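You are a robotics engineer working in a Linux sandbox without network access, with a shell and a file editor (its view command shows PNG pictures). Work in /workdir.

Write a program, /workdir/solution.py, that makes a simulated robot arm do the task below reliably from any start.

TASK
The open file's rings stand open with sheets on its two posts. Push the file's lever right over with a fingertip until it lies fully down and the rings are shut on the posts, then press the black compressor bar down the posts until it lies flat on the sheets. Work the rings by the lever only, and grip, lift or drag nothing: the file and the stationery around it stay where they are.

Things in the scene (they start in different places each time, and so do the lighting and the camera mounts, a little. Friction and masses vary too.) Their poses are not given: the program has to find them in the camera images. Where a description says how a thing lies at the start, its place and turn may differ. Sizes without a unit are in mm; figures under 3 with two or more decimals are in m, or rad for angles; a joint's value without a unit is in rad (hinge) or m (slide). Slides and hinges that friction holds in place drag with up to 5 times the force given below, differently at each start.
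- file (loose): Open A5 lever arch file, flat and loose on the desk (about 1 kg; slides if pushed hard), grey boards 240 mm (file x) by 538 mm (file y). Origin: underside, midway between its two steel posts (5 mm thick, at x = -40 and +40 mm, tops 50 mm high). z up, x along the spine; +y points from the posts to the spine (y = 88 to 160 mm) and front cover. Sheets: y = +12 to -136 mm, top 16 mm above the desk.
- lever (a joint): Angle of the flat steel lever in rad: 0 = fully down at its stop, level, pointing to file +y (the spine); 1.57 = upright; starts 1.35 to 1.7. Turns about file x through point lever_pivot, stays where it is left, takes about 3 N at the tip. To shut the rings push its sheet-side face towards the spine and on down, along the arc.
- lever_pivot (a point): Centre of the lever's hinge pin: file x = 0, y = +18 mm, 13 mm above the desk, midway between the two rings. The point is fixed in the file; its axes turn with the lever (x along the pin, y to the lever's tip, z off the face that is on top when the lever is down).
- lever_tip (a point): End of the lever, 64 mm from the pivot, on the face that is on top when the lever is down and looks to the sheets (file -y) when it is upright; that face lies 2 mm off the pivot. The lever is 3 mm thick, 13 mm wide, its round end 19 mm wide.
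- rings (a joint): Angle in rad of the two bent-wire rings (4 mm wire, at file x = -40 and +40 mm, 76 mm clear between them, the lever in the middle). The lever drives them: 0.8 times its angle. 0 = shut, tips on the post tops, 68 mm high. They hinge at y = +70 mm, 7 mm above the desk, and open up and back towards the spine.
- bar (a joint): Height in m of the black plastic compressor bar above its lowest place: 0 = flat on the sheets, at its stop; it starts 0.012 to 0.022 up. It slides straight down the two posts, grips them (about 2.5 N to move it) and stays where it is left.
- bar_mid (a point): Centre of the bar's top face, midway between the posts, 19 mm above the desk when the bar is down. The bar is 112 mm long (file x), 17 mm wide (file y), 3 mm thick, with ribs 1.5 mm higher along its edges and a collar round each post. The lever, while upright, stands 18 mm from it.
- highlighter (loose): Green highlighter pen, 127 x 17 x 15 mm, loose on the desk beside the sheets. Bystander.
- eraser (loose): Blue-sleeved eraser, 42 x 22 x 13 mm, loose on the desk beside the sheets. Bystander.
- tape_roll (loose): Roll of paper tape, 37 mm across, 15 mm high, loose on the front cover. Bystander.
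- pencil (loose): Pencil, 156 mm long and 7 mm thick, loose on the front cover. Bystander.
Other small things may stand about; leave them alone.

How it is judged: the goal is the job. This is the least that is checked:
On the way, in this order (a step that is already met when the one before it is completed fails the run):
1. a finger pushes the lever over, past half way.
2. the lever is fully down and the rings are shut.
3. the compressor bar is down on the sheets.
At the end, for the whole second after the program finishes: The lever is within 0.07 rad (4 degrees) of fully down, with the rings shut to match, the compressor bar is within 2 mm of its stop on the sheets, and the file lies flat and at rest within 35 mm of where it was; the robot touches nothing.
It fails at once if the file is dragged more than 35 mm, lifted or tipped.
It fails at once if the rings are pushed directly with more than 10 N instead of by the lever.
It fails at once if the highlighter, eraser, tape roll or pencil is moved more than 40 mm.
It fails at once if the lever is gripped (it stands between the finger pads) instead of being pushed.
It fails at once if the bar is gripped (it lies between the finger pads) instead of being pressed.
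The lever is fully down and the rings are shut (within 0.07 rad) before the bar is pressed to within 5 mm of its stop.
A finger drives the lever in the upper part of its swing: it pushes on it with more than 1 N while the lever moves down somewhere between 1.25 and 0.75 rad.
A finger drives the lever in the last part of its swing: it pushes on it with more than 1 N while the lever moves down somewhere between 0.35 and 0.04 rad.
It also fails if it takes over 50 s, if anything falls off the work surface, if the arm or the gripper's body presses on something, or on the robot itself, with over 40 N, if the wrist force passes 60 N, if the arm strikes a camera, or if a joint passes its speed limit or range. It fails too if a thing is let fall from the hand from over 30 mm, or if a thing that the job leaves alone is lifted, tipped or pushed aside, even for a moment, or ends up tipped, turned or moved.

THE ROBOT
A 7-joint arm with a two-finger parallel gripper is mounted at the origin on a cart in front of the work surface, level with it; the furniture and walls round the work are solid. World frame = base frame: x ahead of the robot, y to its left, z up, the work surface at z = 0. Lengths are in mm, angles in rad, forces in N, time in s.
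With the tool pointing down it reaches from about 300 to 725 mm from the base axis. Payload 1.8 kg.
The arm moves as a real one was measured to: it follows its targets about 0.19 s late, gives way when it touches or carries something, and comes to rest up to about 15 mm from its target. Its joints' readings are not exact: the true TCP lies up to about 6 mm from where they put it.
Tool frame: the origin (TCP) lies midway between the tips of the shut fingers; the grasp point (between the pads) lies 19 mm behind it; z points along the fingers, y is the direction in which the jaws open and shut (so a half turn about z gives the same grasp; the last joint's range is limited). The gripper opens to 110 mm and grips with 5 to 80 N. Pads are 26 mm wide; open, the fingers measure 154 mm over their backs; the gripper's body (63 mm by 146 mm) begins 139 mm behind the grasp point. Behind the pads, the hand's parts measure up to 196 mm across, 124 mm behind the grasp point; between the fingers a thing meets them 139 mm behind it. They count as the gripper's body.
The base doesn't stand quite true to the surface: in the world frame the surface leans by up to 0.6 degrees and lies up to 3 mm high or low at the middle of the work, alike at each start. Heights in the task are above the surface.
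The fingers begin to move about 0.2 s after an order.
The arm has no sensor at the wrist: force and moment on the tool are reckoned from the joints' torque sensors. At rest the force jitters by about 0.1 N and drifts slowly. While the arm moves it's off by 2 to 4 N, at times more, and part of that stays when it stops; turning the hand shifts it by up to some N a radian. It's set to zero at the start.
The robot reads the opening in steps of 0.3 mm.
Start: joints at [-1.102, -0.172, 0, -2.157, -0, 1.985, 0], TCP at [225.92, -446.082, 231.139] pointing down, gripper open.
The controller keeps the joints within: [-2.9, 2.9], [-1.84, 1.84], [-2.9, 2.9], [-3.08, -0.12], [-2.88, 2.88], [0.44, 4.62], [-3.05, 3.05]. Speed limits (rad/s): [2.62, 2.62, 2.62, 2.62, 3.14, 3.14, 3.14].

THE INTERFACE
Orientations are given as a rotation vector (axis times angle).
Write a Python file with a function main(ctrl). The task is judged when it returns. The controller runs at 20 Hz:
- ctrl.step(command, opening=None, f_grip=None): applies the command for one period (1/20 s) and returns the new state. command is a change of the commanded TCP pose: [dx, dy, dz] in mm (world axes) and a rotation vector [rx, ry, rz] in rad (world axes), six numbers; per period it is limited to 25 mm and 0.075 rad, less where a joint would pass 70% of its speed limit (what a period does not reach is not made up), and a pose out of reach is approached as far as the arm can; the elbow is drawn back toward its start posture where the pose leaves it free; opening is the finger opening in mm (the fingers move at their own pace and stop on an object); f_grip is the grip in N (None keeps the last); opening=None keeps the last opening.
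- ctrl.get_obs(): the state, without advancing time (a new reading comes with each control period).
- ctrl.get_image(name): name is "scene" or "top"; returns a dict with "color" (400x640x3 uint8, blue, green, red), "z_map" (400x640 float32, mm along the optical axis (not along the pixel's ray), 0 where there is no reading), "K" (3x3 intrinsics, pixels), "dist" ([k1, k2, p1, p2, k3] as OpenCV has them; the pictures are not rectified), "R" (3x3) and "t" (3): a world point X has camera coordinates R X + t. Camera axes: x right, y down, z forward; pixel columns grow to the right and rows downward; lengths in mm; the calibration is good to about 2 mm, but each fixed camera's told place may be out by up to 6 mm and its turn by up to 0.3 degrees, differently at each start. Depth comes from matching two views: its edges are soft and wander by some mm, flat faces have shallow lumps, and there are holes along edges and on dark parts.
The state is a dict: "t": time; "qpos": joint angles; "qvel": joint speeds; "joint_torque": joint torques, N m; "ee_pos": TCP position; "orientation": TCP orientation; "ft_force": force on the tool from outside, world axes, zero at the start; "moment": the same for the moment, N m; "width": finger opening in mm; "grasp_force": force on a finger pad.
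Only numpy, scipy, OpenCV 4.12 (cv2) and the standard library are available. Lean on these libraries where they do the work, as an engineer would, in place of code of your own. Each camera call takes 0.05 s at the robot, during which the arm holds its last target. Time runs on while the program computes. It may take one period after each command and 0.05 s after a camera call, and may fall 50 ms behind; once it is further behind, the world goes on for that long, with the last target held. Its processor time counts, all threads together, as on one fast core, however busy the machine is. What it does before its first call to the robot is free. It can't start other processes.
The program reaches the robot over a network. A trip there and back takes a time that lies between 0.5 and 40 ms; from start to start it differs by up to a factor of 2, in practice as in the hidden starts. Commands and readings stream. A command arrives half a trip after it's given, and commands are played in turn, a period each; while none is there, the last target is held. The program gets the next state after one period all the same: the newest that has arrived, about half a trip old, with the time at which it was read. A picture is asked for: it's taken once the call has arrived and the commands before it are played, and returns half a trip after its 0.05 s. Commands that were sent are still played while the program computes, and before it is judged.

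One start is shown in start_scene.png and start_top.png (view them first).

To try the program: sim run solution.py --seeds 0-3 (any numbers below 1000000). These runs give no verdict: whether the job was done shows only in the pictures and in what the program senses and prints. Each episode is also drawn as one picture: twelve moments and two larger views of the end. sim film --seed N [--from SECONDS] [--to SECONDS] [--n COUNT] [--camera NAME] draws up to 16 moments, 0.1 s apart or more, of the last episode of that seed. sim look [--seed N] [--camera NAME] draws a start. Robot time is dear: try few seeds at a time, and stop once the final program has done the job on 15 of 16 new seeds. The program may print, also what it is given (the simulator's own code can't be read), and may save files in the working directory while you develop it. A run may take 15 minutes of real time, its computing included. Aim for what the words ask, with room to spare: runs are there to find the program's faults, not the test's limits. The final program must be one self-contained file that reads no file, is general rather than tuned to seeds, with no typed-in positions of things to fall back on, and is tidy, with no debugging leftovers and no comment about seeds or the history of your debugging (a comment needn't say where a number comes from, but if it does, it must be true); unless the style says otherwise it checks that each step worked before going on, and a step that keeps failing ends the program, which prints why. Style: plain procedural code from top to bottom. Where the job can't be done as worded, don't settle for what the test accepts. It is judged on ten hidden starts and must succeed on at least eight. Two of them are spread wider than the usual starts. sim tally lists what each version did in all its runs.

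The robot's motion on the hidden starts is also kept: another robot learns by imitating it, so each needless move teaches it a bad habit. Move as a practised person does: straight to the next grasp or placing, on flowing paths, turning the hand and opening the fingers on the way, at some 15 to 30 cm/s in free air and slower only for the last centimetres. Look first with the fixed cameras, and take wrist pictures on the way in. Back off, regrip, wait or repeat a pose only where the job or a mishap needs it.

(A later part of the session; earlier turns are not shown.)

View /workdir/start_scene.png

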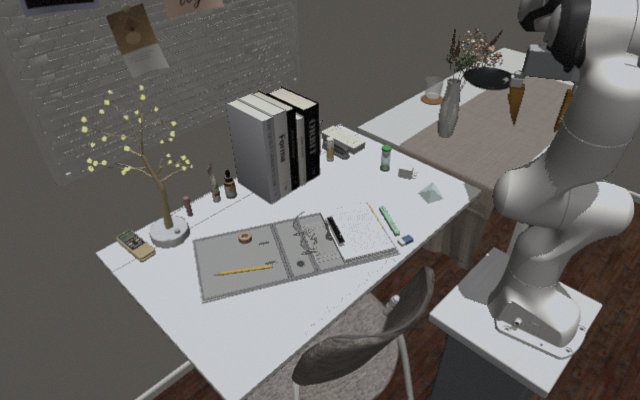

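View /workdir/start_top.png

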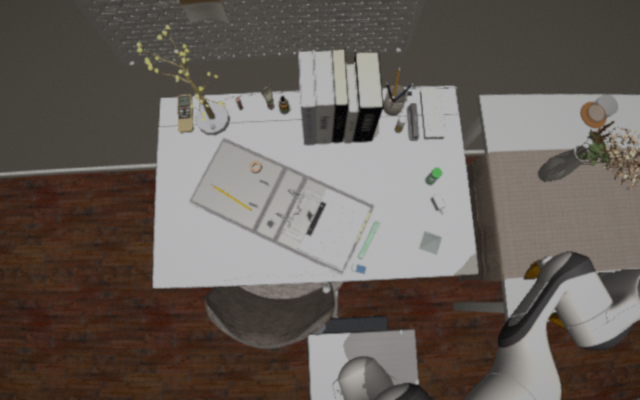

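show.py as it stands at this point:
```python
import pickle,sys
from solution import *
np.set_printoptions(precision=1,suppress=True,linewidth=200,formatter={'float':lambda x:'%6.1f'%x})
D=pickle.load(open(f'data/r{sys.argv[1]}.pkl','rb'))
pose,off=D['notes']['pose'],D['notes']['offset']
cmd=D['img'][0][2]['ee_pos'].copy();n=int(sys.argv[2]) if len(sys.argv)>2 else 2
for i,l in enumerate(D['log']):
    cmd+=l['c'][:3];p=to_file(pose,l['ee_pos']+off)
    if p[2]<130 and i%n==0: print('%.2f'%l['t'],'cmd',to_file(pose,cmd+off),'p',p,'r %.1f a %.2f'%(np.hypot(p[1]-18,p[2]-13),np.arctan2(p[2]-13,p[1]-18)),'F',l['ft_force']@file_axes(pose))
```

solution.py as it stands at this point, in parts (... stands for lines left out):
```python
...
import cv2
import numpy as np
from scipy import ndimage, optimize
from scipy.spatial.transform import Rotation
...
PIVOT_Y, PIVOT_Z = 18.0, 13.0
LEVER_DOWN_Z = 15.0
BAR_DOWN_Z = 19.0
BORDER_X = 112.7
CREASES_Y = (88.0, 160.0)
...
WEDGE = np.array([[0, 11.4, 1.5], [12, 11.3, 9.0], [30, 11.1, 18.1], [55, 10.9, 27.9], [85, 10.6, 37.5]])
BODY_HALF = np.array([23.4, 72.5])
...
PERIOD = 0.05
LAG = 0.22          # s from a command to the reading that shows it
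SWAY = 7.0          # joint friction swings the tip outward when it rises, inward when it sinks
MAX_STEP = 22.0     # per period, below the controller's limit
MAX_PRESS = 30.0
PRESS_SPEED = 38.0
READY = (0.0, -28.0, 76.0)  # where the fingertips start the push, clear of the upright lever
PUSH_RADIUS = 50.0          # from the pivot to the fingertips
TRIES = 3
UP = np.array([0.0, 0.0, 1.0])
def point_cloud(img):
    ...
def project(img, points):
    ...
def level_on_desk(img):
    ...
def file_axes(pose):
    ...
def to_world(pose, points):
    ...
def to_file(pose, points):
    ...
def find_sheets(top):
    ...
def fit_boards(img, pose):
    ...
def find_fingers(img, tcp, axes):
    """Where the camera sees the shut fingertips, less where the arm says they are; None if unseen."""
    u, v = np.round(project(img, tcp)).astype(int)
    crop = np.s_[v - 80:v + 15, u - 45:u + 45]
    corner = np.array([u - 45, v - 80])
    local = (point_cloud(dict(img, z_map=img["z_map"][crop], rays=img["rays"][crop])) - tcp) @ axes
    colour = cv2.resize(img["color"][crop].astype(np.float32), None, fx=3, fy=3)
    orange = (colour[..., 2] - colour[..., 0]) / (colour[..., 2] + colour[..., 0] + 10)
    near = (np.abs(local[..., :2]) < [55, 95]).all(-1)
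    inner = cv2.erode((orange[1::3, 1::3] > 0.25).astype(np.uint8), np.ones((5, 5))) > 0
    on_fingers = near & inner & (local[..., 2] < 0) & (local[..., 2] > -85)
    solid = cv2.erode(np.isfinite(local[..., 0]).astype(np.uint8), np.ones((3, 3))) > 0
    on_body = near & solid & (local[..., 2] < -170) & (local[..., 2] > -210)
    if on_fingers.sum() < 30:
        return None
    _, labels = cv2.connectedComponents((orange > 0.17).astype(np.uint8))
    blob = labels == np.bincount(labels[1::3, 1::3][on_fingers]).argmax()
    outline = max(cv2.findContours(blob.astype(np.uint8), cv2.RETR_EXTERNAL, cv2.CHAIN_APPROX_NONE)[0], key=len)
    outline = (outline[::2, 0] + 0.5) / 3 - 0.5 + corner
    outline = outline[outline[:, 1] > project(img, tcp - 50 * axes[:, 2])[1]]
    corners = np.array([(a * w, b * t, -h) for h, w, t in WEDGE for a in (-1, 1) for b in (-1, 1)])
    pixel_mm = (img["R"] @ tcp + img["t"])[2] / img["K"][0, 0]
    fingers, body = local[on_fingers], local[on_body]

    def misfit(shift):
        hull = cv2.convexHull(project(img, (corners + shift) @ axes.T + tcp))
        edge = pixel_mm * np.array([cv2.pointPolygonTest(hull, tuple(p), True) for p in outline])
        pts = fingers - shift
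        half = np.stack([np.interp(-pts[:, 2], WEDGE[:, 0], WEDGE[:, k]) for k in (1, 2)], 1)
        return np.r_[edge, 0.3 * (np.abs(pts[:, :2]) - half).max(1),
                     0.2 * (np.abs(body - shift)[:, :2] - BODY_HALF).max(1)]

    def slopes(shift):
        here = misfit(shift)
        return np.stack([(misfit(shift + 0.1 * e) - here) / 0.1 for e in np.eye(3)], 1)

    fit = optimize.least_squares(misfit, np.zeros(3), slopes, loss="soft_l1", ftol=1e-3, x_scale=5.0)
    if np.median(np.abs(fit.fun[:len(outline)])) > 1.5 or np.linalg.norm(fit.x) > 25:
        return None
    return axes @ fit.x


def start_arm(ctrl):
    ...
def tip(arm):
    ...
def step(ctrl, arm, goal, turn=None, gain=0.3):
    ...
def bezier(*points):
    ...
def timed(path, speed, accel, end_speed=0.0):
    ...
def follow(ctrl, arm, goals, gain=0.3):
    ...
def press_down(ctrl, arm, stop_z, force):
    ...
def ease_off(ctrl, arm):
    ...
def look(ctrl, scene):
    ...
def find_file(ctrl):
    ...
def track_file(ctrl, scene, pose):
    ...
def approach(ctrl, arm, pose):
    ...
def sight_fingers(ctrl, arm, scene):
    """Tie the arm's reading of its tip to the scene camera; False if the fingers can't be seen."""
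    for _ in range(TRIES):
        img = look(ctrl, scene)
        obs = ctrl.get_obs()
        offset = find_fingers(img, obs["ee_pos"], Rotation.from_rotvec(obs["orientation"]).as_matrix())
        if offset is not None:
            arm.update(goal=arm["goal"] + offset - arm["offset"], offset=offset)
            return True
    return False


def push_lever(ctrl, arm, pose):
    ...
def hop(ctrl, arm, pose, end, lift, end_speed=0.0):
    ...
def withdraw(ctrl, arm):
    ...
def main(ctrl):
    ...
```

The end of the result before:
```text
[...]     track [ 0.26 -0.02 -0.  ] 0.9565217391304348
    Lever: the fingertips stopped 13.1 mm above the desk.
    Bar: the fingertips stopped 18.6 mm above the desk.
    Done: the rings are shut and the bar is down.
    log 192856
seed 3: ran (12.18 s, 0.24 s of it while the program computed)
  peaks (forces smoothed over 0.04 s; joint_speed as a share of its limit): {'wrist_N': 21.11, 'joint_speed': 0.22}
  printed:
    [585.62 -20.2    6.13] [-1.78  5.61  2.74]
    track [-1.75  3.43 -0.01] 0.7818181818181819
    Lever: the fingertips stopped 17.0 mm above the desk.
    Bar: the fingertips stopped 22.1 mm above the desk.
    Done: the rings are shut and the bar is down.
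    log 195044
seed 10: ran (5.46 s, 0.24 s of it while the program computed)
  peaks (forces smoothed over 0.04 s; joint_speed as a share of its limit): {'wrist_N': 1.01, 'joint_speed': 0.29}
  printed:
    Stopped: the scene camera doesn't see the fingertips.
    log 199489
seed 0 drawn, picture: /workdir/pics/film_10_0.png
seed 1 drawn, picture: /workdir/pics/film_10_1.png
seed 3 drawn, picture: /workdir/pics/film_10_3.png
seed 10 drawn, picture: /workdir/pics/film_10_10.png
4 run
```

```bash
cd /workdir; python3 show.py 192856 3; echo; python3 show.py 195044 3; cat > fv.py <<'E'
import pickle,sys
from solution import *
import solution
np.set_printoptions(precision=2,suppress=True,linewidth=200)
T=[]
for k in sys.argv[1:]:
    D=pickle.load(open(f'data/r{k}.pkl','rb'));sc=level_on_desk(D['img'][1][1])
    for j,(n,i,a,o,_) in enumerate(D['img'][2:]):
        if n!='scene':continue
        img=dict(i,R=sc['R'],t=sc['t'],rays=sc['rays']);ax=Rotation.from_rotvec(o['orientation']).as_matrix()
        off=find_fingers(img,o['ee_pos'],ax);print(k,j,o['ee_pos'],o['ee_pos']-a['ee_pos'],off)
        if j==0:
            u=project(img,o['ee_pos']);x,y=int(u[0])-35,int(u[1])-55
            c=i['color'][y:y+70,x:x+70];f=c.astype(np.float32);s=(f[...,2]-f[...,0])/(f[...,2]+f[...,0]+10)
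            c=cv2.resize(c,None,fx=6,fy=6,interpolation=cv2.INTER_CUBIC)
            co=np.array([(a*w,b*t,-h) for h,w,t in WEDGE for a in(-1,1) for b in(-1,1)])
            h=cv2.convexHull(project(img,co@ax.T+o['ee_pos']+(0 if off is None else off)))
            cv2.polylines(c,[((h-[x,y]+.5)*6).astype(np.int32)],1,(0,0,255))
            T.append(np.vstack([c,cv2.cvtColor(cv2.resize(np.clip(s*400,0,255).astype(np.uint8),None,fx=6,fy=6,interpolation=0),8)]))
cv2.imwrite('a.png',np.hstack(T[:4]))
E
python3 fv.py 196213 192856 195044 199489 197299
```

View /workdir/a.png

```text
3.98 cmd [   0.4  -22.0   96.1] p [   9.0    8.3  128.5] r 115.9 a 1.65 F [   0.0   -4.6   -0.0]
4.12 cmd [  -0.2  -28.8   80.3] p [   7.5  -14.4  105.2] r 97.7 a 1.91 F [  -1.4   -4.9   -0.7]
4.28 cmd [  -0.4  -30.2   72.9] p [   6.0  -23.7   83.9] r 82.3 a 2.10 F [  -0.6   -5.4   -0.5]
4.42 cmd [   0.1  -31.9   74.1] p [   3.0  -24.7   71.7] r 72.6 a 2.20 F [   0.3   -3.5   -1.9]
4.63 cmd [   2.1  -31.5   72.9] p [  -2.2  -26.5   71.9] r 73.8 a 2.22 F [  -0.2   -3.5   -0.3]
4.78 cmd [   3.1  -25.1   68.5] p [  -2.1  -28.6   72.9] r 75.9 a 2.23 F [   0.2   -4.6    0.1]
4.93 cmd [   3.5  -16.7   65.6] p [  -1.5  -26.5   70.1] r 72.4 a 2.23 F [  -0.2   -4.3    0.6]
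5.08 cmd [   4.0   -7.0   64.4] p [  -1.8  -20.9   64.7] r 64.7 a 2.22 F [  -0.3   -5.1    0.3]
5.23 cmd [   5.0    2.9   65.5] p [  -2.8  -13.0   60.5] r 56.7 a 2.15 F [  -0.5   -7.0    0.8]
5.38 cmd [   6.2   12.3   66.8] p [  -2.9   -3.7   60.3] r 52.1 a 2.00 F [  -0.6   -5.2    0.5]
5.53 cmd [   7.0   21.2   67.0] p [  -2.0    5.7   62.8] r 51.3 a 1.81 F [  -1.0   -5.4    0.4]
5.68 cmd [   7.4   29.5   65.4] p [  -0.8   15.1   64.7] r 51.8 a 1.63 F [   0.4   -4.8    0.6]
5.83 cmd [   7.5   38.5   62.3] p [  -0.6   18.2   65.5] r 52.5 a 1.57 F [  -0.9   -7.1    0.9]
5.98 cmd [   7.7   49.8   57.5] p [  -0.7   23.5   64.3] r 51.6 a 1.46 F [   1.6   -6.5    2.6]
6.13 cmd [   8.0   59.0   51.6] p [  -0.6   33.2   61.6] r 50.9 a 1.27 F [   0.2   -7.4    1.8]
6.28 cmd [   8.1   66.1   45.0] p [  -0.6   43.7   56.5] r 50.5 a 1.04 F [   1.5   -7.2    1.8]
6.43 cmd [   8.3   71.4   37.9] p [  -0.5   51.5   50.6] r 50.4 a 0.84 F [   0.4   -8.0    2.1]
6.58 cmd [   8.5   75.4   30.2] p [  -0.4   57.8   43.9] r 50.4 a 0.66 F [  -1.7   -8.4    2.4]
6.73 cmd [   8.6   77.8   22.8] p [  -0.4   62.6   36.7] r 50.5 a 0.49 F [  -1.4   -8.0    2.6]
6.88 cmd [   8.7   77.6   17.0] p [   0.0   66.6   30.3] r 51.6 a 0.34 F [  -1.6   -8.4    2.4]
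7.03 cmd [   8.5   76.5   11.3] p [   0.7   70.2   25.7] r 53.7 a 0.24 F [  -3.0   -7.5    2.7]
7.18 cmd [   8.0   74.5    5.6] p [   1.3   71.8   22.7] r 54.7 a 0.18 F [  -1.8   -6.2    2.7]
7.33 cmd [   7.5   72.5   -0.1] p [   1.3   72.2   19.1] r 54.5 a 0.11 F [  -1.4   -5.3    3.9]
7.48 cmd [   7.1   70.4   -5.8] p [   1.3   72.5   13.9] r 54.5 a 0.02 F [   0.2   -4.3    9.9]
7.63 cmd [   6.9   69.6  -11.5] p [   1.2   72.3   13.7] r 54.3 a 0.01 F [   1.0   -2.8   11.1]
7.78 cmd [   6.9   69.6  -17.2] p [   1.2   72.3   13.5] r 54.3 a 0.01 F [   0.5   -3.0   12.9]
7.93 cmd [   6.9   69.6  -22.9] p [   1.2   72.4   13.2] r 54.4 a 0.00 F [   0.9   -2.4   15.8]
8.08 cmd [  -1.5   67.7    5.5] p [   1.1   72.4   12.9] r 54.4 a -0.00 F [   1.6   -1.6   18.9]
8.29 cmd [  -1.8   68.9   15.0] p [  -2.5   71.0   16.4] r 53.1 a 0.06 F [   0.0   -3.6    1.6]
8.44 cmd [   6.8   75.2   23.9] p [  -5.6   71.6   17.1] r 53.8 a 0.08 F [  -0.1   -3.7    0.0]
8.59 cmd [  10.7   71.8   41.6] p [  -5.2   70.9   18.4] r 53.2 a 0.10 F [  -0.3   -3.8   -0.2]
8.74 cmd [  11.7   58.5   60.2] p [  -1.3   68.9   28.1] r 53.1 a 0.29 F [  -1.2   -4.4   -1.1]
8.89 cmd [  10.6   38.0   71.0] p [   3.6   62.3   48.0] r 56.4 a 0.67 F [   0.2   -3.9    0.7]
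9.04 cmd [   6.8   13.5   68.5] p [   6.0   47.1   68.7] r 62.9 a 1.09 F [  -1.3   -4.2   -0.6]
9.19 cmd [  -1.6   -6.3   54.5] p [   7.0   27.3   79.6] r 67.2 a 1.43 F [  -0.5   -4.3    3.1]
9.34 cmd [  -4.6  -10.4   42.9] p [   3.3    6.2   72.1] r 60.3 a 1.77 F [   0.1   -5.6    2.0]
9.49 cmd [  -4.1   -8.9   37.2] p [  -2.1   -3.7   52.2] r 44.8 a 2.08 F [  -2.1   -5.3   -0.6]
9.64 cmd [  -2.6   -7.6   31.5] p [  -4.4   -2.5   36.8] r 31.4 a 2.28 F [  -1.0   -5.0    0.1]
9.79 cmd [  -1.5   -7.4   25.8] p [  -4.7   -2.8   35.3] r 30.5 a 2.32 F [  -0.0   -4.4    3.7]
9.94 cmd [   0.4   -6.0   20.1] p [  -4.7   -2.7   35.0] r 30.3 a 2.33 F [   0.3   -4.1    5.4]
10.09 cmd [   1.0   -5.7   14.4] p [  -4.6   -2.7   34.8] r 30.1 a 2.33 F [  -0.2   -4.1    7.5]
10.24 cmd [   1.0   -5.7    8.7] p [  -4.5   -2.6   34.2] r 29.6 a 2.34 F [  -0.5   -4.0    8.5]
10.39 cmd [   1.0   -5.7    3.0] p [  -4.5   -2.7   30.8] r 27.3 a 2.43 F [  -0.8   -3.7    8.7]
10.54 cmd [   1.0   -5.7   -2.7] p [  -4.5   -2.7   24.7] r 23.8 a 2.63 F [  -0.4   -5.0    7.8]
10.69 cmd [   1.0   -5.7   -8.4] p [  -4.6   -2.9   18.5] r 21.6 a 2.88 F [   0.6   -2.2   19.5]
10.84 cmd [   1.0   -5.7  -14.1] p [  -4.6   -2.9   18.7] r 21.6 a 2.87 F [  -0.4   -2.4   14.9]
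10.99 cmd [  -3.0   -6.7   -3.3] p [  -4.6   -2.8   18.6] r 21.5 a 2.88 F [  -0.6   -2.6   15.8]
11.14 cmd [  -8.5   -7.7   19.5] p [  -5.1   -3.1   19.6] r 22.1 a 2.84 F [   1.2   -2.4    5.0]
11.29 cmd [  -2.6   -0.8   29.0] p [  -8.4   -3.1   21.6] r 22.8 a 2.75 F [  -1.9   -3.2   -0.7]
11.44 cmd [   1.4    2.7   49.2] p [ -10.5   -2.6   23.6] r 23.2 a 2.66 F [  -1.8   -3.4   -1.4]
11.59 cmd [   2.8    2.8   78.9] p [ -11.1   -3.6   35.5] r 31.2 a 2.33 F [  -1.3   -5.0   -1.4]
11.74 cmd [   4.0    2.9  109.0] p [  -9.0   -1.7   61.6] r 52.4 a 1.96 F [  -1.4   -5.3   -1.9]
11.89 cmd [   4.5    2.3  130.2] p [  -6.1    0.5   95.5] r 84.3 a 1.78 F [  -1.7   -5.1   -0.3]
12.04 cmd [   4.5    1.4  139.4] p [  -4.1    1.3  125.0] r 113.2 a 1.72 F [  -1.2   -3.6    1.4]

2.95 cmd [   3.0  -31.2   82.9] p [  -9.9  -30.7  106.1] r 105.1 a 2.05 F [  -1.3    0.3   -2.8]
3.10 cmd [   3.9  -30.8   77.8] p [  -6.3  -28.1   86.9] r 87.1 a 2.13 F [  -0.9   -1.1   -2.5]
3.32 cmd [   4.8  -29.3   78.7] p [  -4.0  -29.3   77.3] r 79.8 a 2.21 F [  -1.7   -2.1   -2.0]
3.47 cmd [   5.4  -25.0   73.4] p [  -1.3  -28.7   79.0] r 80.9 a 2.19 F [  -1.6   -1.8   -1.7]
3.62 cmd [   5.4  -18.8   66.9] p [  -0.8  -26.2   78.6] r 79.1 a 2.16 F [  -2.1   -1.6   -2.0]
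3.77 cmd [   5.8  -11.0   62.1] p [  -0.4  -20.4   74.0] r 72.1 a 2.13 F [  -1.9   -0.2   -1.9]
3.92 cmd [   5.8   -3.3   59.9] p [  -0.4  -12.6   67.6] r 62.6 a 2.08 F [  -1.9    0.1   -2.2]
4.07 cmd [   6.1    4.4   59.9] p [  -1.0   -4.7   63.0] r 54.9 a 2.00 F [  -2.1   -0.4   -1.5]
4.22 cmd [   6.7   12.5   60.5] p [  -1.3    2.6   61.8] r 51.2 a 1.88 F [  -1.6   -0.5   -1.0]
4.37 cmd [   6.9   20.9   60.4] p [  -0.1    9.8   63.0] r 50.6 a 1.73 F [  -2.7   -1.8   -1.0]
4.52 cmd [   6.4   29.4   58.7] p [   1.0   17.6   63.8] r 50.8 a 1.58 F [  -2.9   -1.6   -0.1]
4.67 cmd [   6.0   37.9   55.7] p [   1.0   22.9   63.2] r 50.5 a 1.47 F [  -2.3   -3.0    0.0]
4.82 cmd [   5.6   48.3   51.1] p [   0.9   27.1   62.3] r 50.2 a 1.39 F [  -2.5   -2.5    0.8]
4.97 cmd [   5.2   57.6   45.1] p [   0.9   35.4   59.5] r 49.6 a 1.21 F [  -2.2   -3.7   -1.4]
5.12 cmd [   4.8   64.5   38.5] p [   0.9   45.5   54.4] r 49.7 a 0.98 F [   0.1   -4.0    0.7]
5.27 cmd [   4.6   69.6   31.0] p [   0.7   53.3   49.0] r 50.4 a 0.80 F [  -1.3   -2.5   -0.3]
5.42 cmd [   4.3   73.3   22.8] p [   0.8   58.8   42.6] r 50.4 a 0.63 F [  -0.6   -4.0    1.2]
5.57 cmd [   4.0   75.0   15.6] p [   0.8   63.2   35.2] r 50.3 a 0.46 F [  -0.2   -2.9    2.0]
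5.72 cmd [   3.7   75.1    9.9] p [   0.9   65.8   27.7] r 50.0 a 0.30 F [   0.6   -2.1    2.0]
5.87 cmd [   3.3   75.0    4.2] p [   0.9   67.1   21.5] r 49.8 a 0.17 F [  -0.0   -2.6    1.9]
6.02 cmd [   3.0   74.5   -1.5] p [   1.2   67.2   17.7] r 49.5 a 0.10 F [  -4.1   -2.1    9.7]
6.17 cmd [   3.0   74.5   -7.2] p [   1.4   67.2   17.8] r 49.4 a 0.10 F [  -4.0   -1.3    9.9]
6.32 cmd [   3.0   74.5  -12.9] p [   1.3   67.2   17.6] r 49.4 a 0.09 F [  -3.8   -1.3   12.1]
6.47 cmd [   3.0   74.5  -18.6] p [   1.4   67.1   17.2] r 49.3 a 0.09 F [  -5.0   -1.2   15.7]
6.62 cmd [   5.1   72.2   -6.7] p [   1.4   67.1   16.9] r 49.3 a 0.08 F [  -6.1   -1.1   19.6]
6.83 cmd [   7.6   68.6   17.7] p [   3.4   67.0   19.1] r 49.4 a 0.12 F [  -2.9    0.0    0.3]
6.97 cmd [  -0.3   67.1   23.8] p [   5.8   65.1   20.3] r 47.7 a 0.15 F [  -2.3   -0.4   -1.4]
7.12 cmd [  -8.7   63.3   38.5] p [   6.0   64.5   20.7] r 47.1 a 0.16 F [  -1.9   -1.3   -2.1]
7.28 cmd [ -10.7   53.0   58.0] p [   5.4   63.9   27.1] r 48.0 a 0.30 F [  -1.6   -0.8   -2.8]
7.42 cmd [ -12.9   35.1   70.7] p [   4.2   57.2   44.0] r 49.9 a 0.67 F [  -2.1    0.1   -3.2]
7.58 cmd [ -12.5   15.5   69.7] p [   3.3   42.0   63.2] r 55.7 a 1.12 F [   0.0   -1.3   -0.8]
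7.72 cmd [  -4.5    7.8   57.8] p [   2.1   21.0   71.6] r 58.7 a 1.52 F [  -1.5   -1.5   -0.2]
7.88 cmd [  -3.7    7.8   49.1] p [  -0.6    4.7   66.4] r 55.1 a 1.81 F [  -0.8   -1.7   -1.8]
8.03 cmd [  -3.2    8.7   43.4] p [  -4.0    1.4   57.1] r 47.1 a 1.93 F [  -1.5   -0.5   -0.5]
8.18 cmd [  -2.2    9.0   37.7] p [  -4.5    2.3   49.0] r 39.3 a 1.98 F [  -1.4   -1.8   -2.6]
8.32 cmd [  -1.6    9.0   32.0] p [  -4.0    3.0   42.9] r 33.5 a 2.03 F [  -1.4   -1.5   -2.1]
8.47 cmd [  -1.1    8.9   26.3] p [  -3.6    3.4   39.0] r 29.9 a 2.08 F [  -4.7   -2.3    6.1]
8.62 cmd [  -0.8    8.9   20.6] p [  -3.5    3.4   39.1] r 29.9 a 2.08 F [  -4.4   -1.9    4.6]
8.78 cmd [  -0.4    8.8   14.9] p [  -3.6    3.4   38.9] r 29.7 a 2.09 F [  -5.1   -1.7    7.6]
8.93 cmd [  -0.4    8.8    9.2] p [  -3.5    3.4   37.9] r 28.8 a 2.10 F [  -5.5   -1.9    8.2]
9.07 cmd [  -0.4    8.8    3.5] p [  -3.5    3.5   33.5] r 25.1 a 2.19 F [  -5.3   -1.1    8.4]
9.22 cmd [  -0.4    8.8   -2.2] p [  -3.5    3.5   27.2] r 20.3 a 2.37 F [  -5.9   -2.0    9.2]
9.38 cmd [  -0.4    8.8   -7.9] p [  -3.4    3.5   21.8] r 16.9 a 2.59 F [ -10.7   -1.9   20.6]
9.53 cmd [   1.2    7.1    1.8] p [  -3.4    3.6   22.1] r 17.1 a 2.58 F [  -8.6   -1.9   16.2]
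9.68 cmd [   2.8    4.4   23.0] p [  -2.9    3.5   23.0] r 17.7 a 2.54 F [  -6.3   -0.3    3.8]
9.82 cmd [  -5.7    3.4   32.2] p [  -1.4    2.5   24.0] r 19.1 a 2.52 F [  -2.0   -0.4   -1.9]
9.97 cmd [ -11.1    3.2   52.0] p [  -0.3    1.2   26.0] r 21.3 a 2.48 F [  -2.3   -0.5   -2.3]
10.12 cmd [ -12.0    3.7   81.1] p [   1.5    1.1   37.7] r 29.9 a 2.17 F [  -1.0   -0.2   -2.7]
10.28 cmd [ -12.9    4.3  110.7] p [  -0.9    0.4   62.5] r 52.5 a 1.91 F [  -1.1   -1.7   -3.2]
10.43 cmd [ -13.1    5.0  131.5] p [  -3.5    0.0   95.3] r 84.3 a 1.79 F [  -3.1   -0.4   -2.0]
10.57 cmd [ -12.9    5.7  140.7] p [  -4.5    0.6  124.3] r 112.7 a 1.73 F [  -2.3   -0.1   -1.0]
196213 0 [629.08 286.33  72.95] [ 1.35 -0.51 -1.83] None
196213 1 [630.56 285.96  72.68] [ 1.48 -0.38 -0.27] None
196213 2 [631.99 286.08  73.48] [1.43 0.12 0.8 ] None
196213 3 [633.08 286.64  74.47] [1.09 0.56 0.99] None
192856 0 [634.59 369.4   72.16] [ 1.48 -0.67 -1.65] [-1.62  1.41 -2.12]
192856 1 [599.06 279.77  16.52] [0.38 0.03 1.01] [-2.46  2.23 -0.17]
192856 2 [628.83 344.27 143.41] [-0.32 -0.02 -0.31] [-0.49  2.78 -1.14]
195044 0 [578.35 -53.75  74.86] [ 0.47 -0.55 -2.11] [-1.78  5.61  2.74]
195044 1 [600.27  40.06  15.52] [ 0.56 -0.17  0.94] [-3.23  4.13 -2.4 ]
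195044 2 [582.32 -22.93 138.83] [-0.22  0.17 -0.18] [0.16 4.75 2.26]
199489 0 [475.09 269.48  74.53] [ 0.43  0.1  -2.17] None
199489 1 [475.74 269.61  73.54] [ 0.64  0.13 -0.99] None
199489 2 [476.52 269.93  73.67] [0.78 0.33 0.13] None
199489 3 [477.33 270.44  74.29] [0.81 0.51 0.61] None
197299 0 [472.41  47.46  74.18] [ 0.75  0.07 -1.82] [-5.61  7.34  4.94]
197299 1 [479.68  71.21  52.82] [-4.65 -1.8  -2.45] [-1.24  8.53  3.7 ]
197299 2 [493.35  68.49 114.7 ] [-0.26  0.02 -0.08] [-4.24  7.58  3.13]
```

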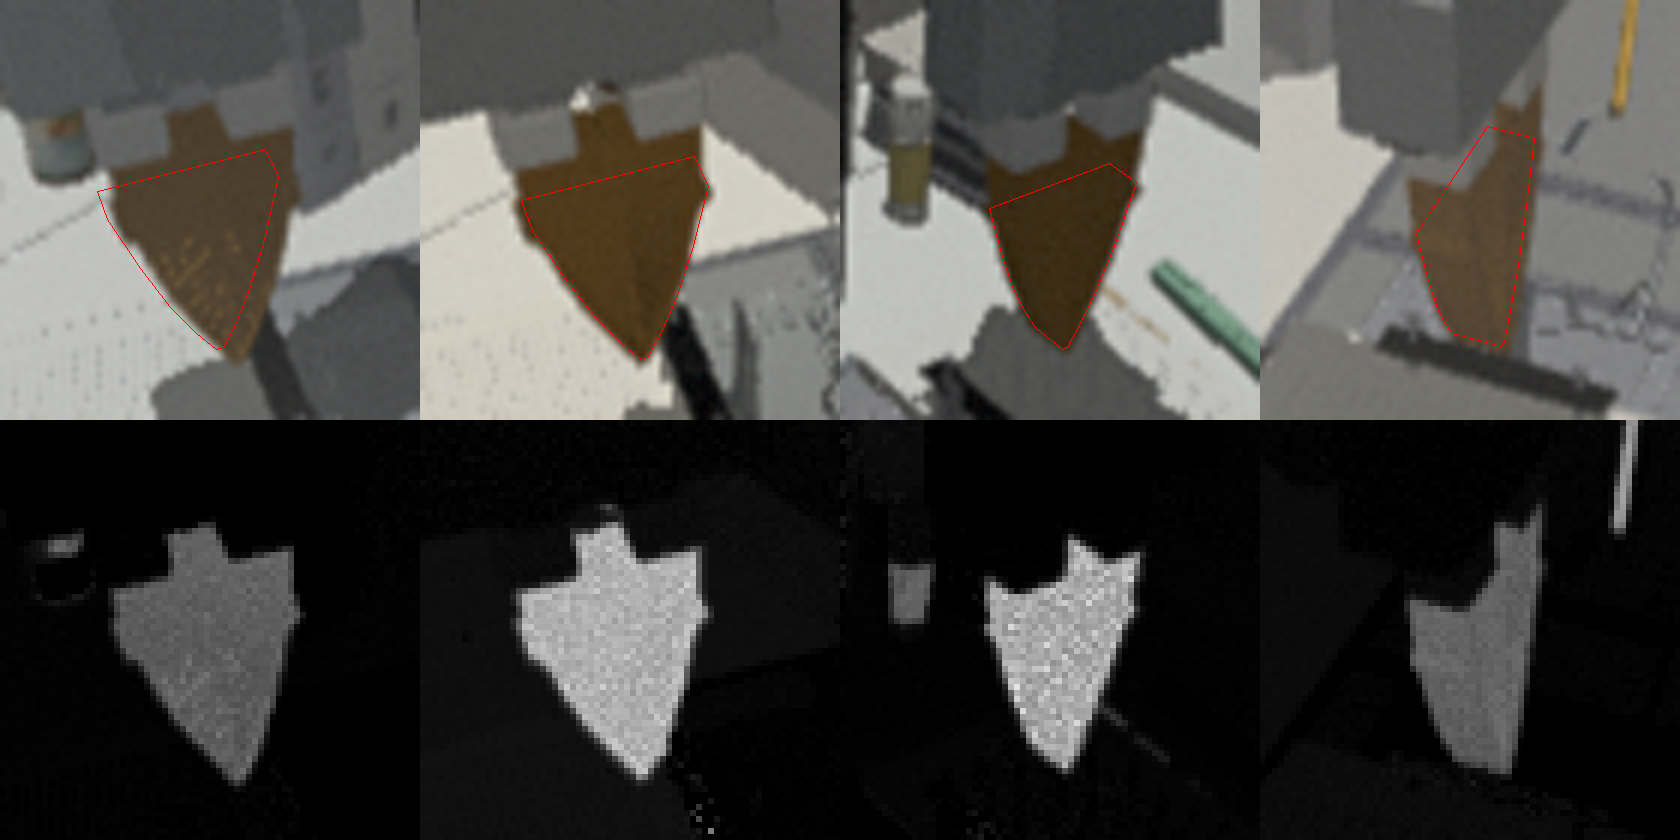

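```bash
cd /workdir; cat > v9.py <<'E'
import pickle
from solution import *
rows=[]
for s in (1,2,3):
    d=pickle.load(open(f'data/s{s}.pkl','rb'));L=level_on_desk(d['scene'][0]);r=[]
    for im in d['scene']:
        z=point_cloud(dict(L,z_map=im['z_map']))[...,2];m=(np.abs(z)<12).astype(float)
        z=ndimage.gaussian_filter(np.nan_to_num(z)*m,3)/(ndimage.gaussian_filter(m,3)+1e-6)
        c=cv2.applyColorMap(np.clip(128+z*20,0,255).astype(np.uint8),cv2.COLORMAP_TURBO);c[m==0]=0
        r.append(c[100:400,60:520])
    rows.append(np.hstack(r))
cv2.imwrite('a.png',np.vstack(rows))
E
python3 v9.py
```

View /workdir/a.png

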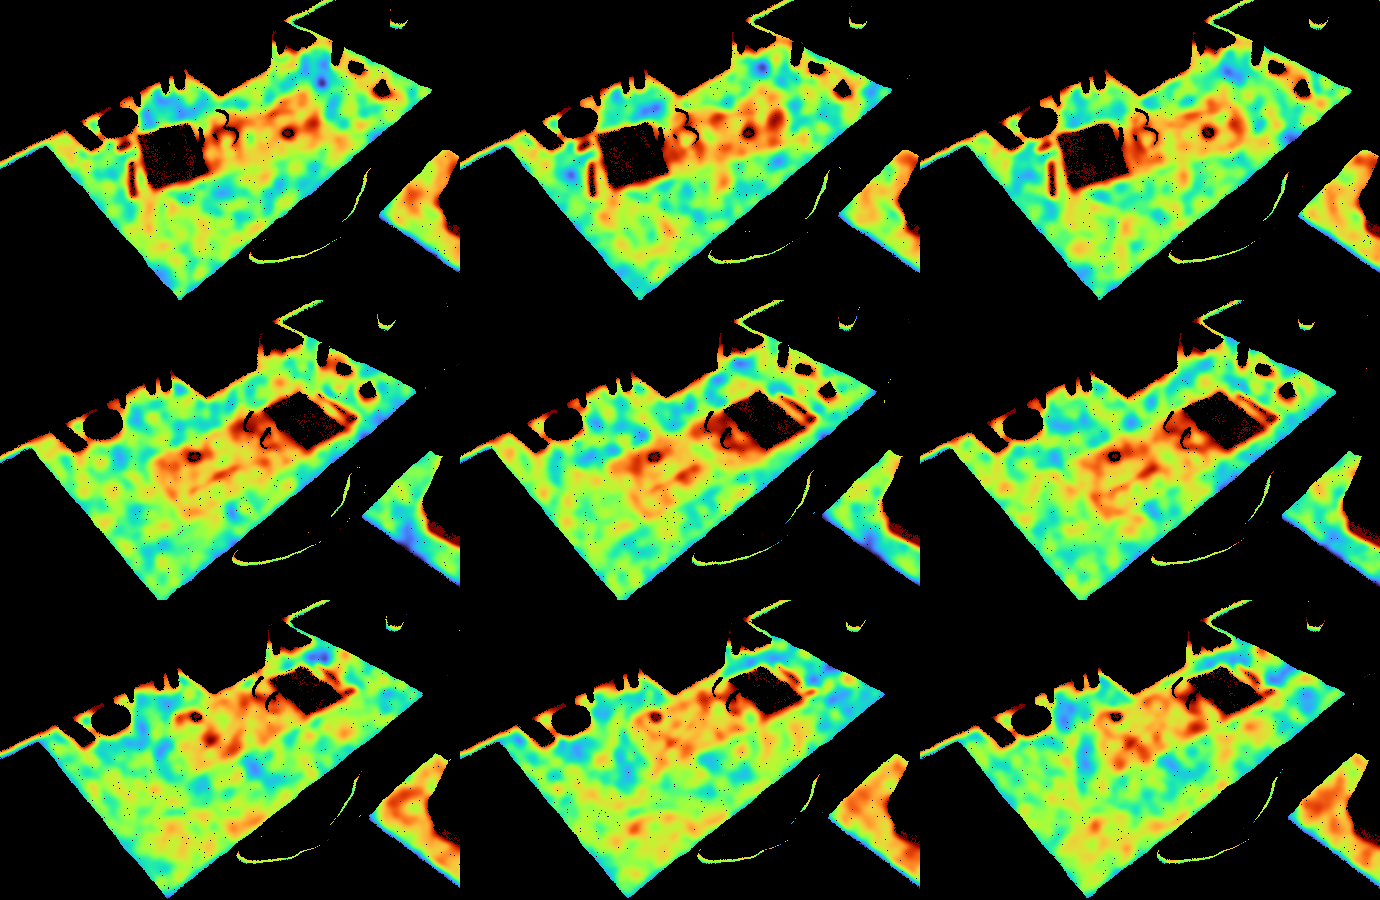

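```bash
cd /workdir; python3 - <<'E'
s=open('solution.py').read()
a=s.index('    colour = cv2.resize(img["color"][crop]');b=s.index('    outline = max(')
s=s[:a]+'''    solid = cv2.erode(np.isfinite(local[..., 0]).astype(np.uint8), np.ones((3, 3))) > 0
    near = solid & (np.abs(local[..., :2]) < [55, 95]).all(-1)
    on_body = near & (local[..., 2] < -170) & (local[..., 2] > -210)
    on_fingers = near & (local[..., 2] < -25) & (local[..., 2] > -85) & (np.abs(local[..., 0]) < 30)
    if on_fingers.sum() < 50:
        return None

    # The fingers are orange: red beyond what the light's own tint gives to grey things.
    blue, _, red = cv2.split(img["color"][crop].astype(np.float32) + 1)
    orange = red - blue * np.median(red / blue)
    level = np.median(orange[on_fingers])
    on_fingers &= cv2.erode((orange > 0.5 * level).astype(np.uint8), np.ones((5, 5))) > 0
    if level < 8 or on_fingers.sum() < 30:
        return None
    _, labels = cv2.connectedComponents((cv2.resize(orange, None, fx=3, fy=3) > 0.5 * level).astype(np.uint8))
    blob = labels == np.bincount(labels[1::3, 1::3][on_fingers]).argmax()
'''+s[b:]
s=s.replace('''        offset = find_fingers(img, obs["ee_pos"], Rotation''','''        offset = find_fingers(img, (before + obs["ee_pos"]) / 2, Rotation''').replace('''        img = look(ctrl, scene)
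''','''        before = ctrl.get_obs()["ee_pos"]
        img = look(ctrl, scene)
''')
open('solution.py','w').write(s)
E
sed -i "s/find_fingers(img,o\['ee_pos'\],ax)/find_fingers(img,(o['ee_pos']+a['ee_pos'])\/2,ax)/; s/s=(f\[...,2\]-f\[...,0\])\/(f\[...,2\]+f\[...,0\]+10)/s=(f[...,2]-f[...,0]*np.median(f[...,2]\/f[...,0]))\/120/" fv.py
python3 fv.py 196213 192856 195044 199489 197299
```

View /workdir/a.png

```text
196213 0 [629.08 286.33  72.95] [ 1.35 -0.51 -1.83] [-10.89  -1.44  -3.36]
196213 1 [630.56 285.96  72.68] [ 1.48 -0.38 -0.27] [-10.65  -1.57  -4.33]
196213 2 [631.99 286.08  73.48] [1.43 0.12 0.8 ] [-10.9   -1.53  -4.59]
196213 3 [633.08 286.64  74.47] [1.09 0.56 0.99] [-10.83  -1.81  -4.36]
192856 0 [634.59 369.4   72.16] [ 1.48 -0.67 -1.65] [-0.68  1.53 -3.9 ]
192856 1 [599.06 279.77  16.52] [0.38 0.03 1.01] [-2.24  2.27  0.28]
192856 2 [628.83 344.27 143.41] [-0.32 -0.02 -0.31] [-0.58  2.83 -2.19]
195044 0 [578.35 -53.75  74.86] [ 0.47 -0.55 -2.11] [-1.82  4.51 -0.39]
195044 1 [600.27  40.06  15.52] [ 0.56 -0.17  0.94] [-3.01  3.8  -1.52]
195044 2 [582.32 -22.93 138.83] [-0.22  0.17 -0.18] [0.01 4.42 0.6 ]
199489 0 [475.09 269.48  74.53] [ 0.43  0.1  -2.17] [-4.24  1.65 -1.53]
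199489 1 [475.74 269.61  73.54] [ 0.64  0.13 -0.99] [-4.81  1.95 -1.94]
199489 2 [476.52 269.93  73.67] [0.78 0.33 0.13] [-4.74  1.7  -2.26]
199489 3 [477.33 270.44  74.29] [0.81 0.51 0.61] [-4.19  1.35 -2.96]
197299 0 [472.41  47.46  74.18] [ 0.75  0.07 -1.82] [-5.42  6.79  2.03]
197299 1 [479.68  71.21  52.82] [-4.65 -1.8  -2.45] [-3.72  7.32  1.64]
197299 2 [493.35  68.49 114.7 ] [-0.26  0.02 -0.08] [-4.36  7.27  1.88]
```

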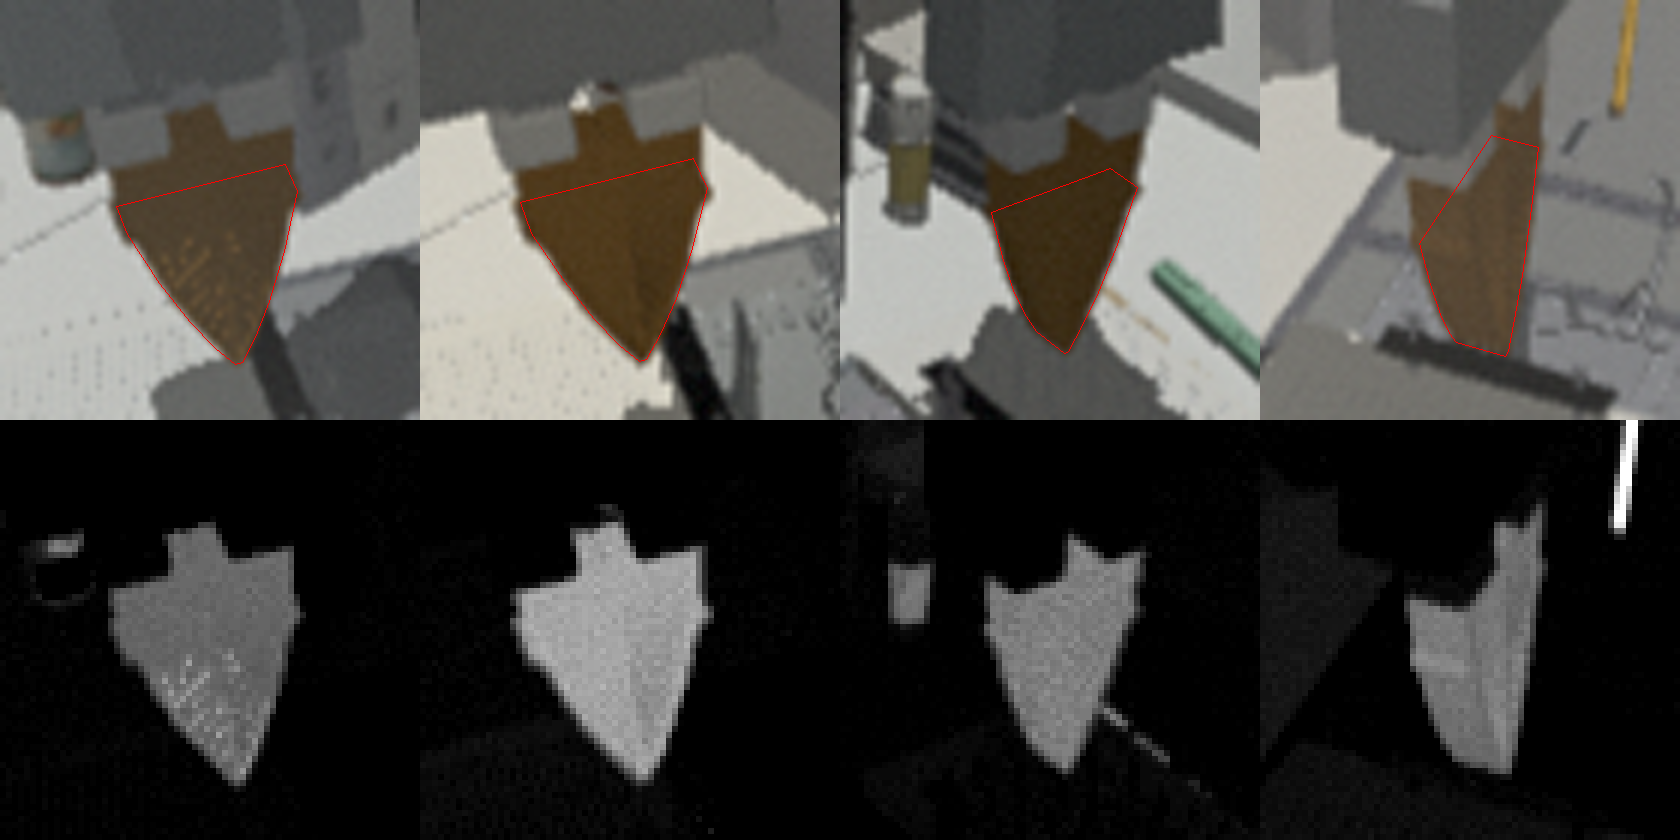

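```bash
cd /workdir; cat > wf.py <<'E'
import pickle,sys,types
import solution as S
from solution import *
np.set_printoptions(precision=2,suppress=True,linewidth=200)
items=[]
for k in '196213 192856 195044 199489 197299'.split():
    D=pickle.load(open(f'data/r{k}.pkl','rb'));sc=level_on_desk(D['img'][1][1])
    for n,i,a,o,_ in D['img'][2:]:
        if o['ee_pos'][2]>60: items.append((k,dict(i,R=sc['R'],t=sc['t'],rays=sc['rays']),(o['ee_pos']+a['ee_pos'])/2,Rotation.from_rotvec(o['orientation']).as_matrix()))
D=pickle.load(open('data/e1.pkl','rb'));sc=level_on_desk(D['scene'])
for o,i,_ in D['shots']: items.append(('197299',dict(i,R=sc['R'],t=sc['t'],rays=sc['rays']),o['ee_pos'],Rotation.from_rotvec(o['orientation']).as_matrix()))
last=[]
def ls(f,x,j,**k):
    k['ftol']=1e-7;r=optimize.least_squares(f,x,j,**k);last[:]=[r];return r
S.optimize=types.SimpleNamespace(least_squares=ls)
def res(x,det=False):
    S.WEDGE=np.c_[[0,12,30,55,85],np.linspace(x[0],x[1],5),np.r_[x[8],x[2:6]]];S.BODY_HALF=x[6:8]
    out=[];offs=[]
    for k,img,p,ax in items:
        off=S.find_fingers(img,p,ax);f=last[0].fun;out.append(f/np.sqrt(np.sqrt(1+f*f)));offs.append(off)
        if det: print(k,p,off,np.abs(f[:60]).mean())
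    z={'197299':0,'192856':-.8,'195044':0}
    out.append([np.mean([o[2]-z[i[0]] for o,i in zip(offs,items) if i[0] in z])*20])
    return np.concatenate(out)
x=np.array([12,12,9,18,28,37.5,23.4,72.5,1.5])
for it in range(4):
    r=res(x);J=np.stack([(res(x+e*.2)-res(x-e*.2))/.4 for e in np.eye(9)],1);x=x-np.linalg.lstsq(J,r,rcond=None)[0];print(x,(r**2).sum())
res(x,True)
E
time python3 wf.py
```

```text
[12.15 12.18  8.54 17.37 27.23 37.38 23.56 72.88  0.83] 3503.1070698153626
[12.25 12.17  8.53 17.33 27.14 37.34 23.56 72.9   0.82] 3034.4675424429543
[12.28 12.17  8.52 17.32 27.12 37.32 23.55 72.9   0.81] 3032.543087499268
[12.29 12.16  8.52 17.32 27.11 37.31 23.55 72.89  0.8 ] 3032.4252994106673
196213 [628.4  286.59  73.87] [-10.29  -1.64  -4.35] 0.4883339630883417
196213 [629.82 286.14  72.82] [-10.02  -1.81  -5.39] 0.4240652115654989
196213 [631.27 286.02  73.08] [-10.28  -1.75  -5.61] 0.4024705412111647
196213 [632.54 286.36  73.98] [-10.2   -2.    -5.29] 0.5303549482562829
192856 [633.85 369.74  72.99] [-0.03  1.38 -4.91] 0.4442167935889048
192856 [628.99 344.28 143.56] [ 0.09  2.68 -3.19] 0.3303256214131691
195044 [578.12 -53.48  75.92] [-1.23  4.34 -0.76] 2.324262637285266
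195044 [582.42 -23.01 138.92] [0.61 4.31 0.24] 0.4450159366550916
199489 [474.88 269.43  75.61] [-3.63  1.63 -1.95] 0.39490858804015994
199489 [475.41 269.54  74.04] [-4.22  1.97 -2.19] 0.3841771383245828
199489 [476.13 269.77  73.61] [-4.14  1.74 -2.64] 0.42089604947026343
199489 [476.92 270.19  73.98] [-3.55  1.36 -3.41] 0.43994676977868735
197299 [472.03  47.43  75.09] [-4.78  6.64  1.64] 1.747319981756721
197299 [493.48  68.48 114.74] [-3.7   7.19  1.45] 0.5203450636453517
197299 [476.02  45.1  131.83] [-3.74  7.39  1.76] 0.44969151618535014
197299 [476.28  17.28  71.87] [-3.63  6.32  0.66] 0.6546574089600516
197299 [337.89  32.   118.99] [-3.57  6.89 -0.83] 0.3215083658569043
197299 [336.35  39.26 117.79] [-3.95  8.2   2.44] 0.44142468169620075

real	0m16.745s
user	0m17.881s
sys	0m0.969s
```

```bash
cd /workdir; sed -i 's/^WEDGE = .*/WEDGE = np.array([[0, 12.2, 0.8], [12, 12.2, 8.5], [30, 12.2, 17.3], [55, 12.2, 27.1], [85, 12.2, 37.3]])/; s/^BODY_HALF = .*/BODY_HALF = np.array([23.5, 73.0])/' solution.py
cat > tv.py <<'E'
import pickle,sys
from solution import *
np.set_printoptions(precision=2,suppress=True,linewidth=200)
rows=[]
for k in sys.argv[1:]:
    D=pickle.load(open(f'data/r{k}.pkl','rb'));sc=level_on_desk(D['img'][1][1]);tp=level_on_desk(D['img'][0][1])
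    p0,s0=fit_boards(sc,fit_boards(tp,find_sheets(tp))[0]);r=[]
    for j,(n,i,a,o,_) in enumerate(D['img'][1:]):
        img=dict(i,R=sc['R'],t=sc['t'],rays=sc['rays']);p,s=fit_boards(img,p0);print(k,j,to_file(p0,np.r_[p[:2],0])[:2],np.degrees(p[2]-p0[2]).round(2),round(s,2))
        X,Y=np.meshgrid(np.arange(-150,150,1.),np.arange(-60,410,1.),indexing='ij')
        c=cv2.remap(i['color'],project(img,to_world(p,np.stack([X,Y,0*X+2.5],-1))),None,cv2.INTER_CUBIC)
        for x in(-113,113): cv2.line(c,(0,x+150),(650,x+150),(0,0,255))
        for y in(88,160): cv2.line(c,(y+60,0),(y+60,300),(0,0,255))
        r.append(c)
    rows.append(np.hstack((r*4)[:4]))
cv2.imwrite('a.png',np.vstack(rows[:4]))
E
python3 tv.py 192856 195044 197299
```

View /workdir/a.png

```text
192856 0 [0.16 0.02] 0.03 0.98
192856 1 [0.17 0.07] 0.02 0.96
192856 2 [-0.25 -0.08] -0.03 0.96
192856 3 [0.4  0.06] 0.09 0.96
195044 0 [-0.55 -0.05] -0.1 0.83
195044 1 [-1.1  -0.03] -0.22 0.76
195044 2 [-2.27  3.12] -0.4 0.78
195044 3 [-1.81  3.09] -0.22 0.78
197299 0 [-0.27  0.09] -0.06 1.0
197299 1 [-0.18  0.02] -0.05 1.0
197299 2 [ 0.01 -0.03] 0.01 1.0
197299 3 [0.79 0.31] 0.1 1.0
```

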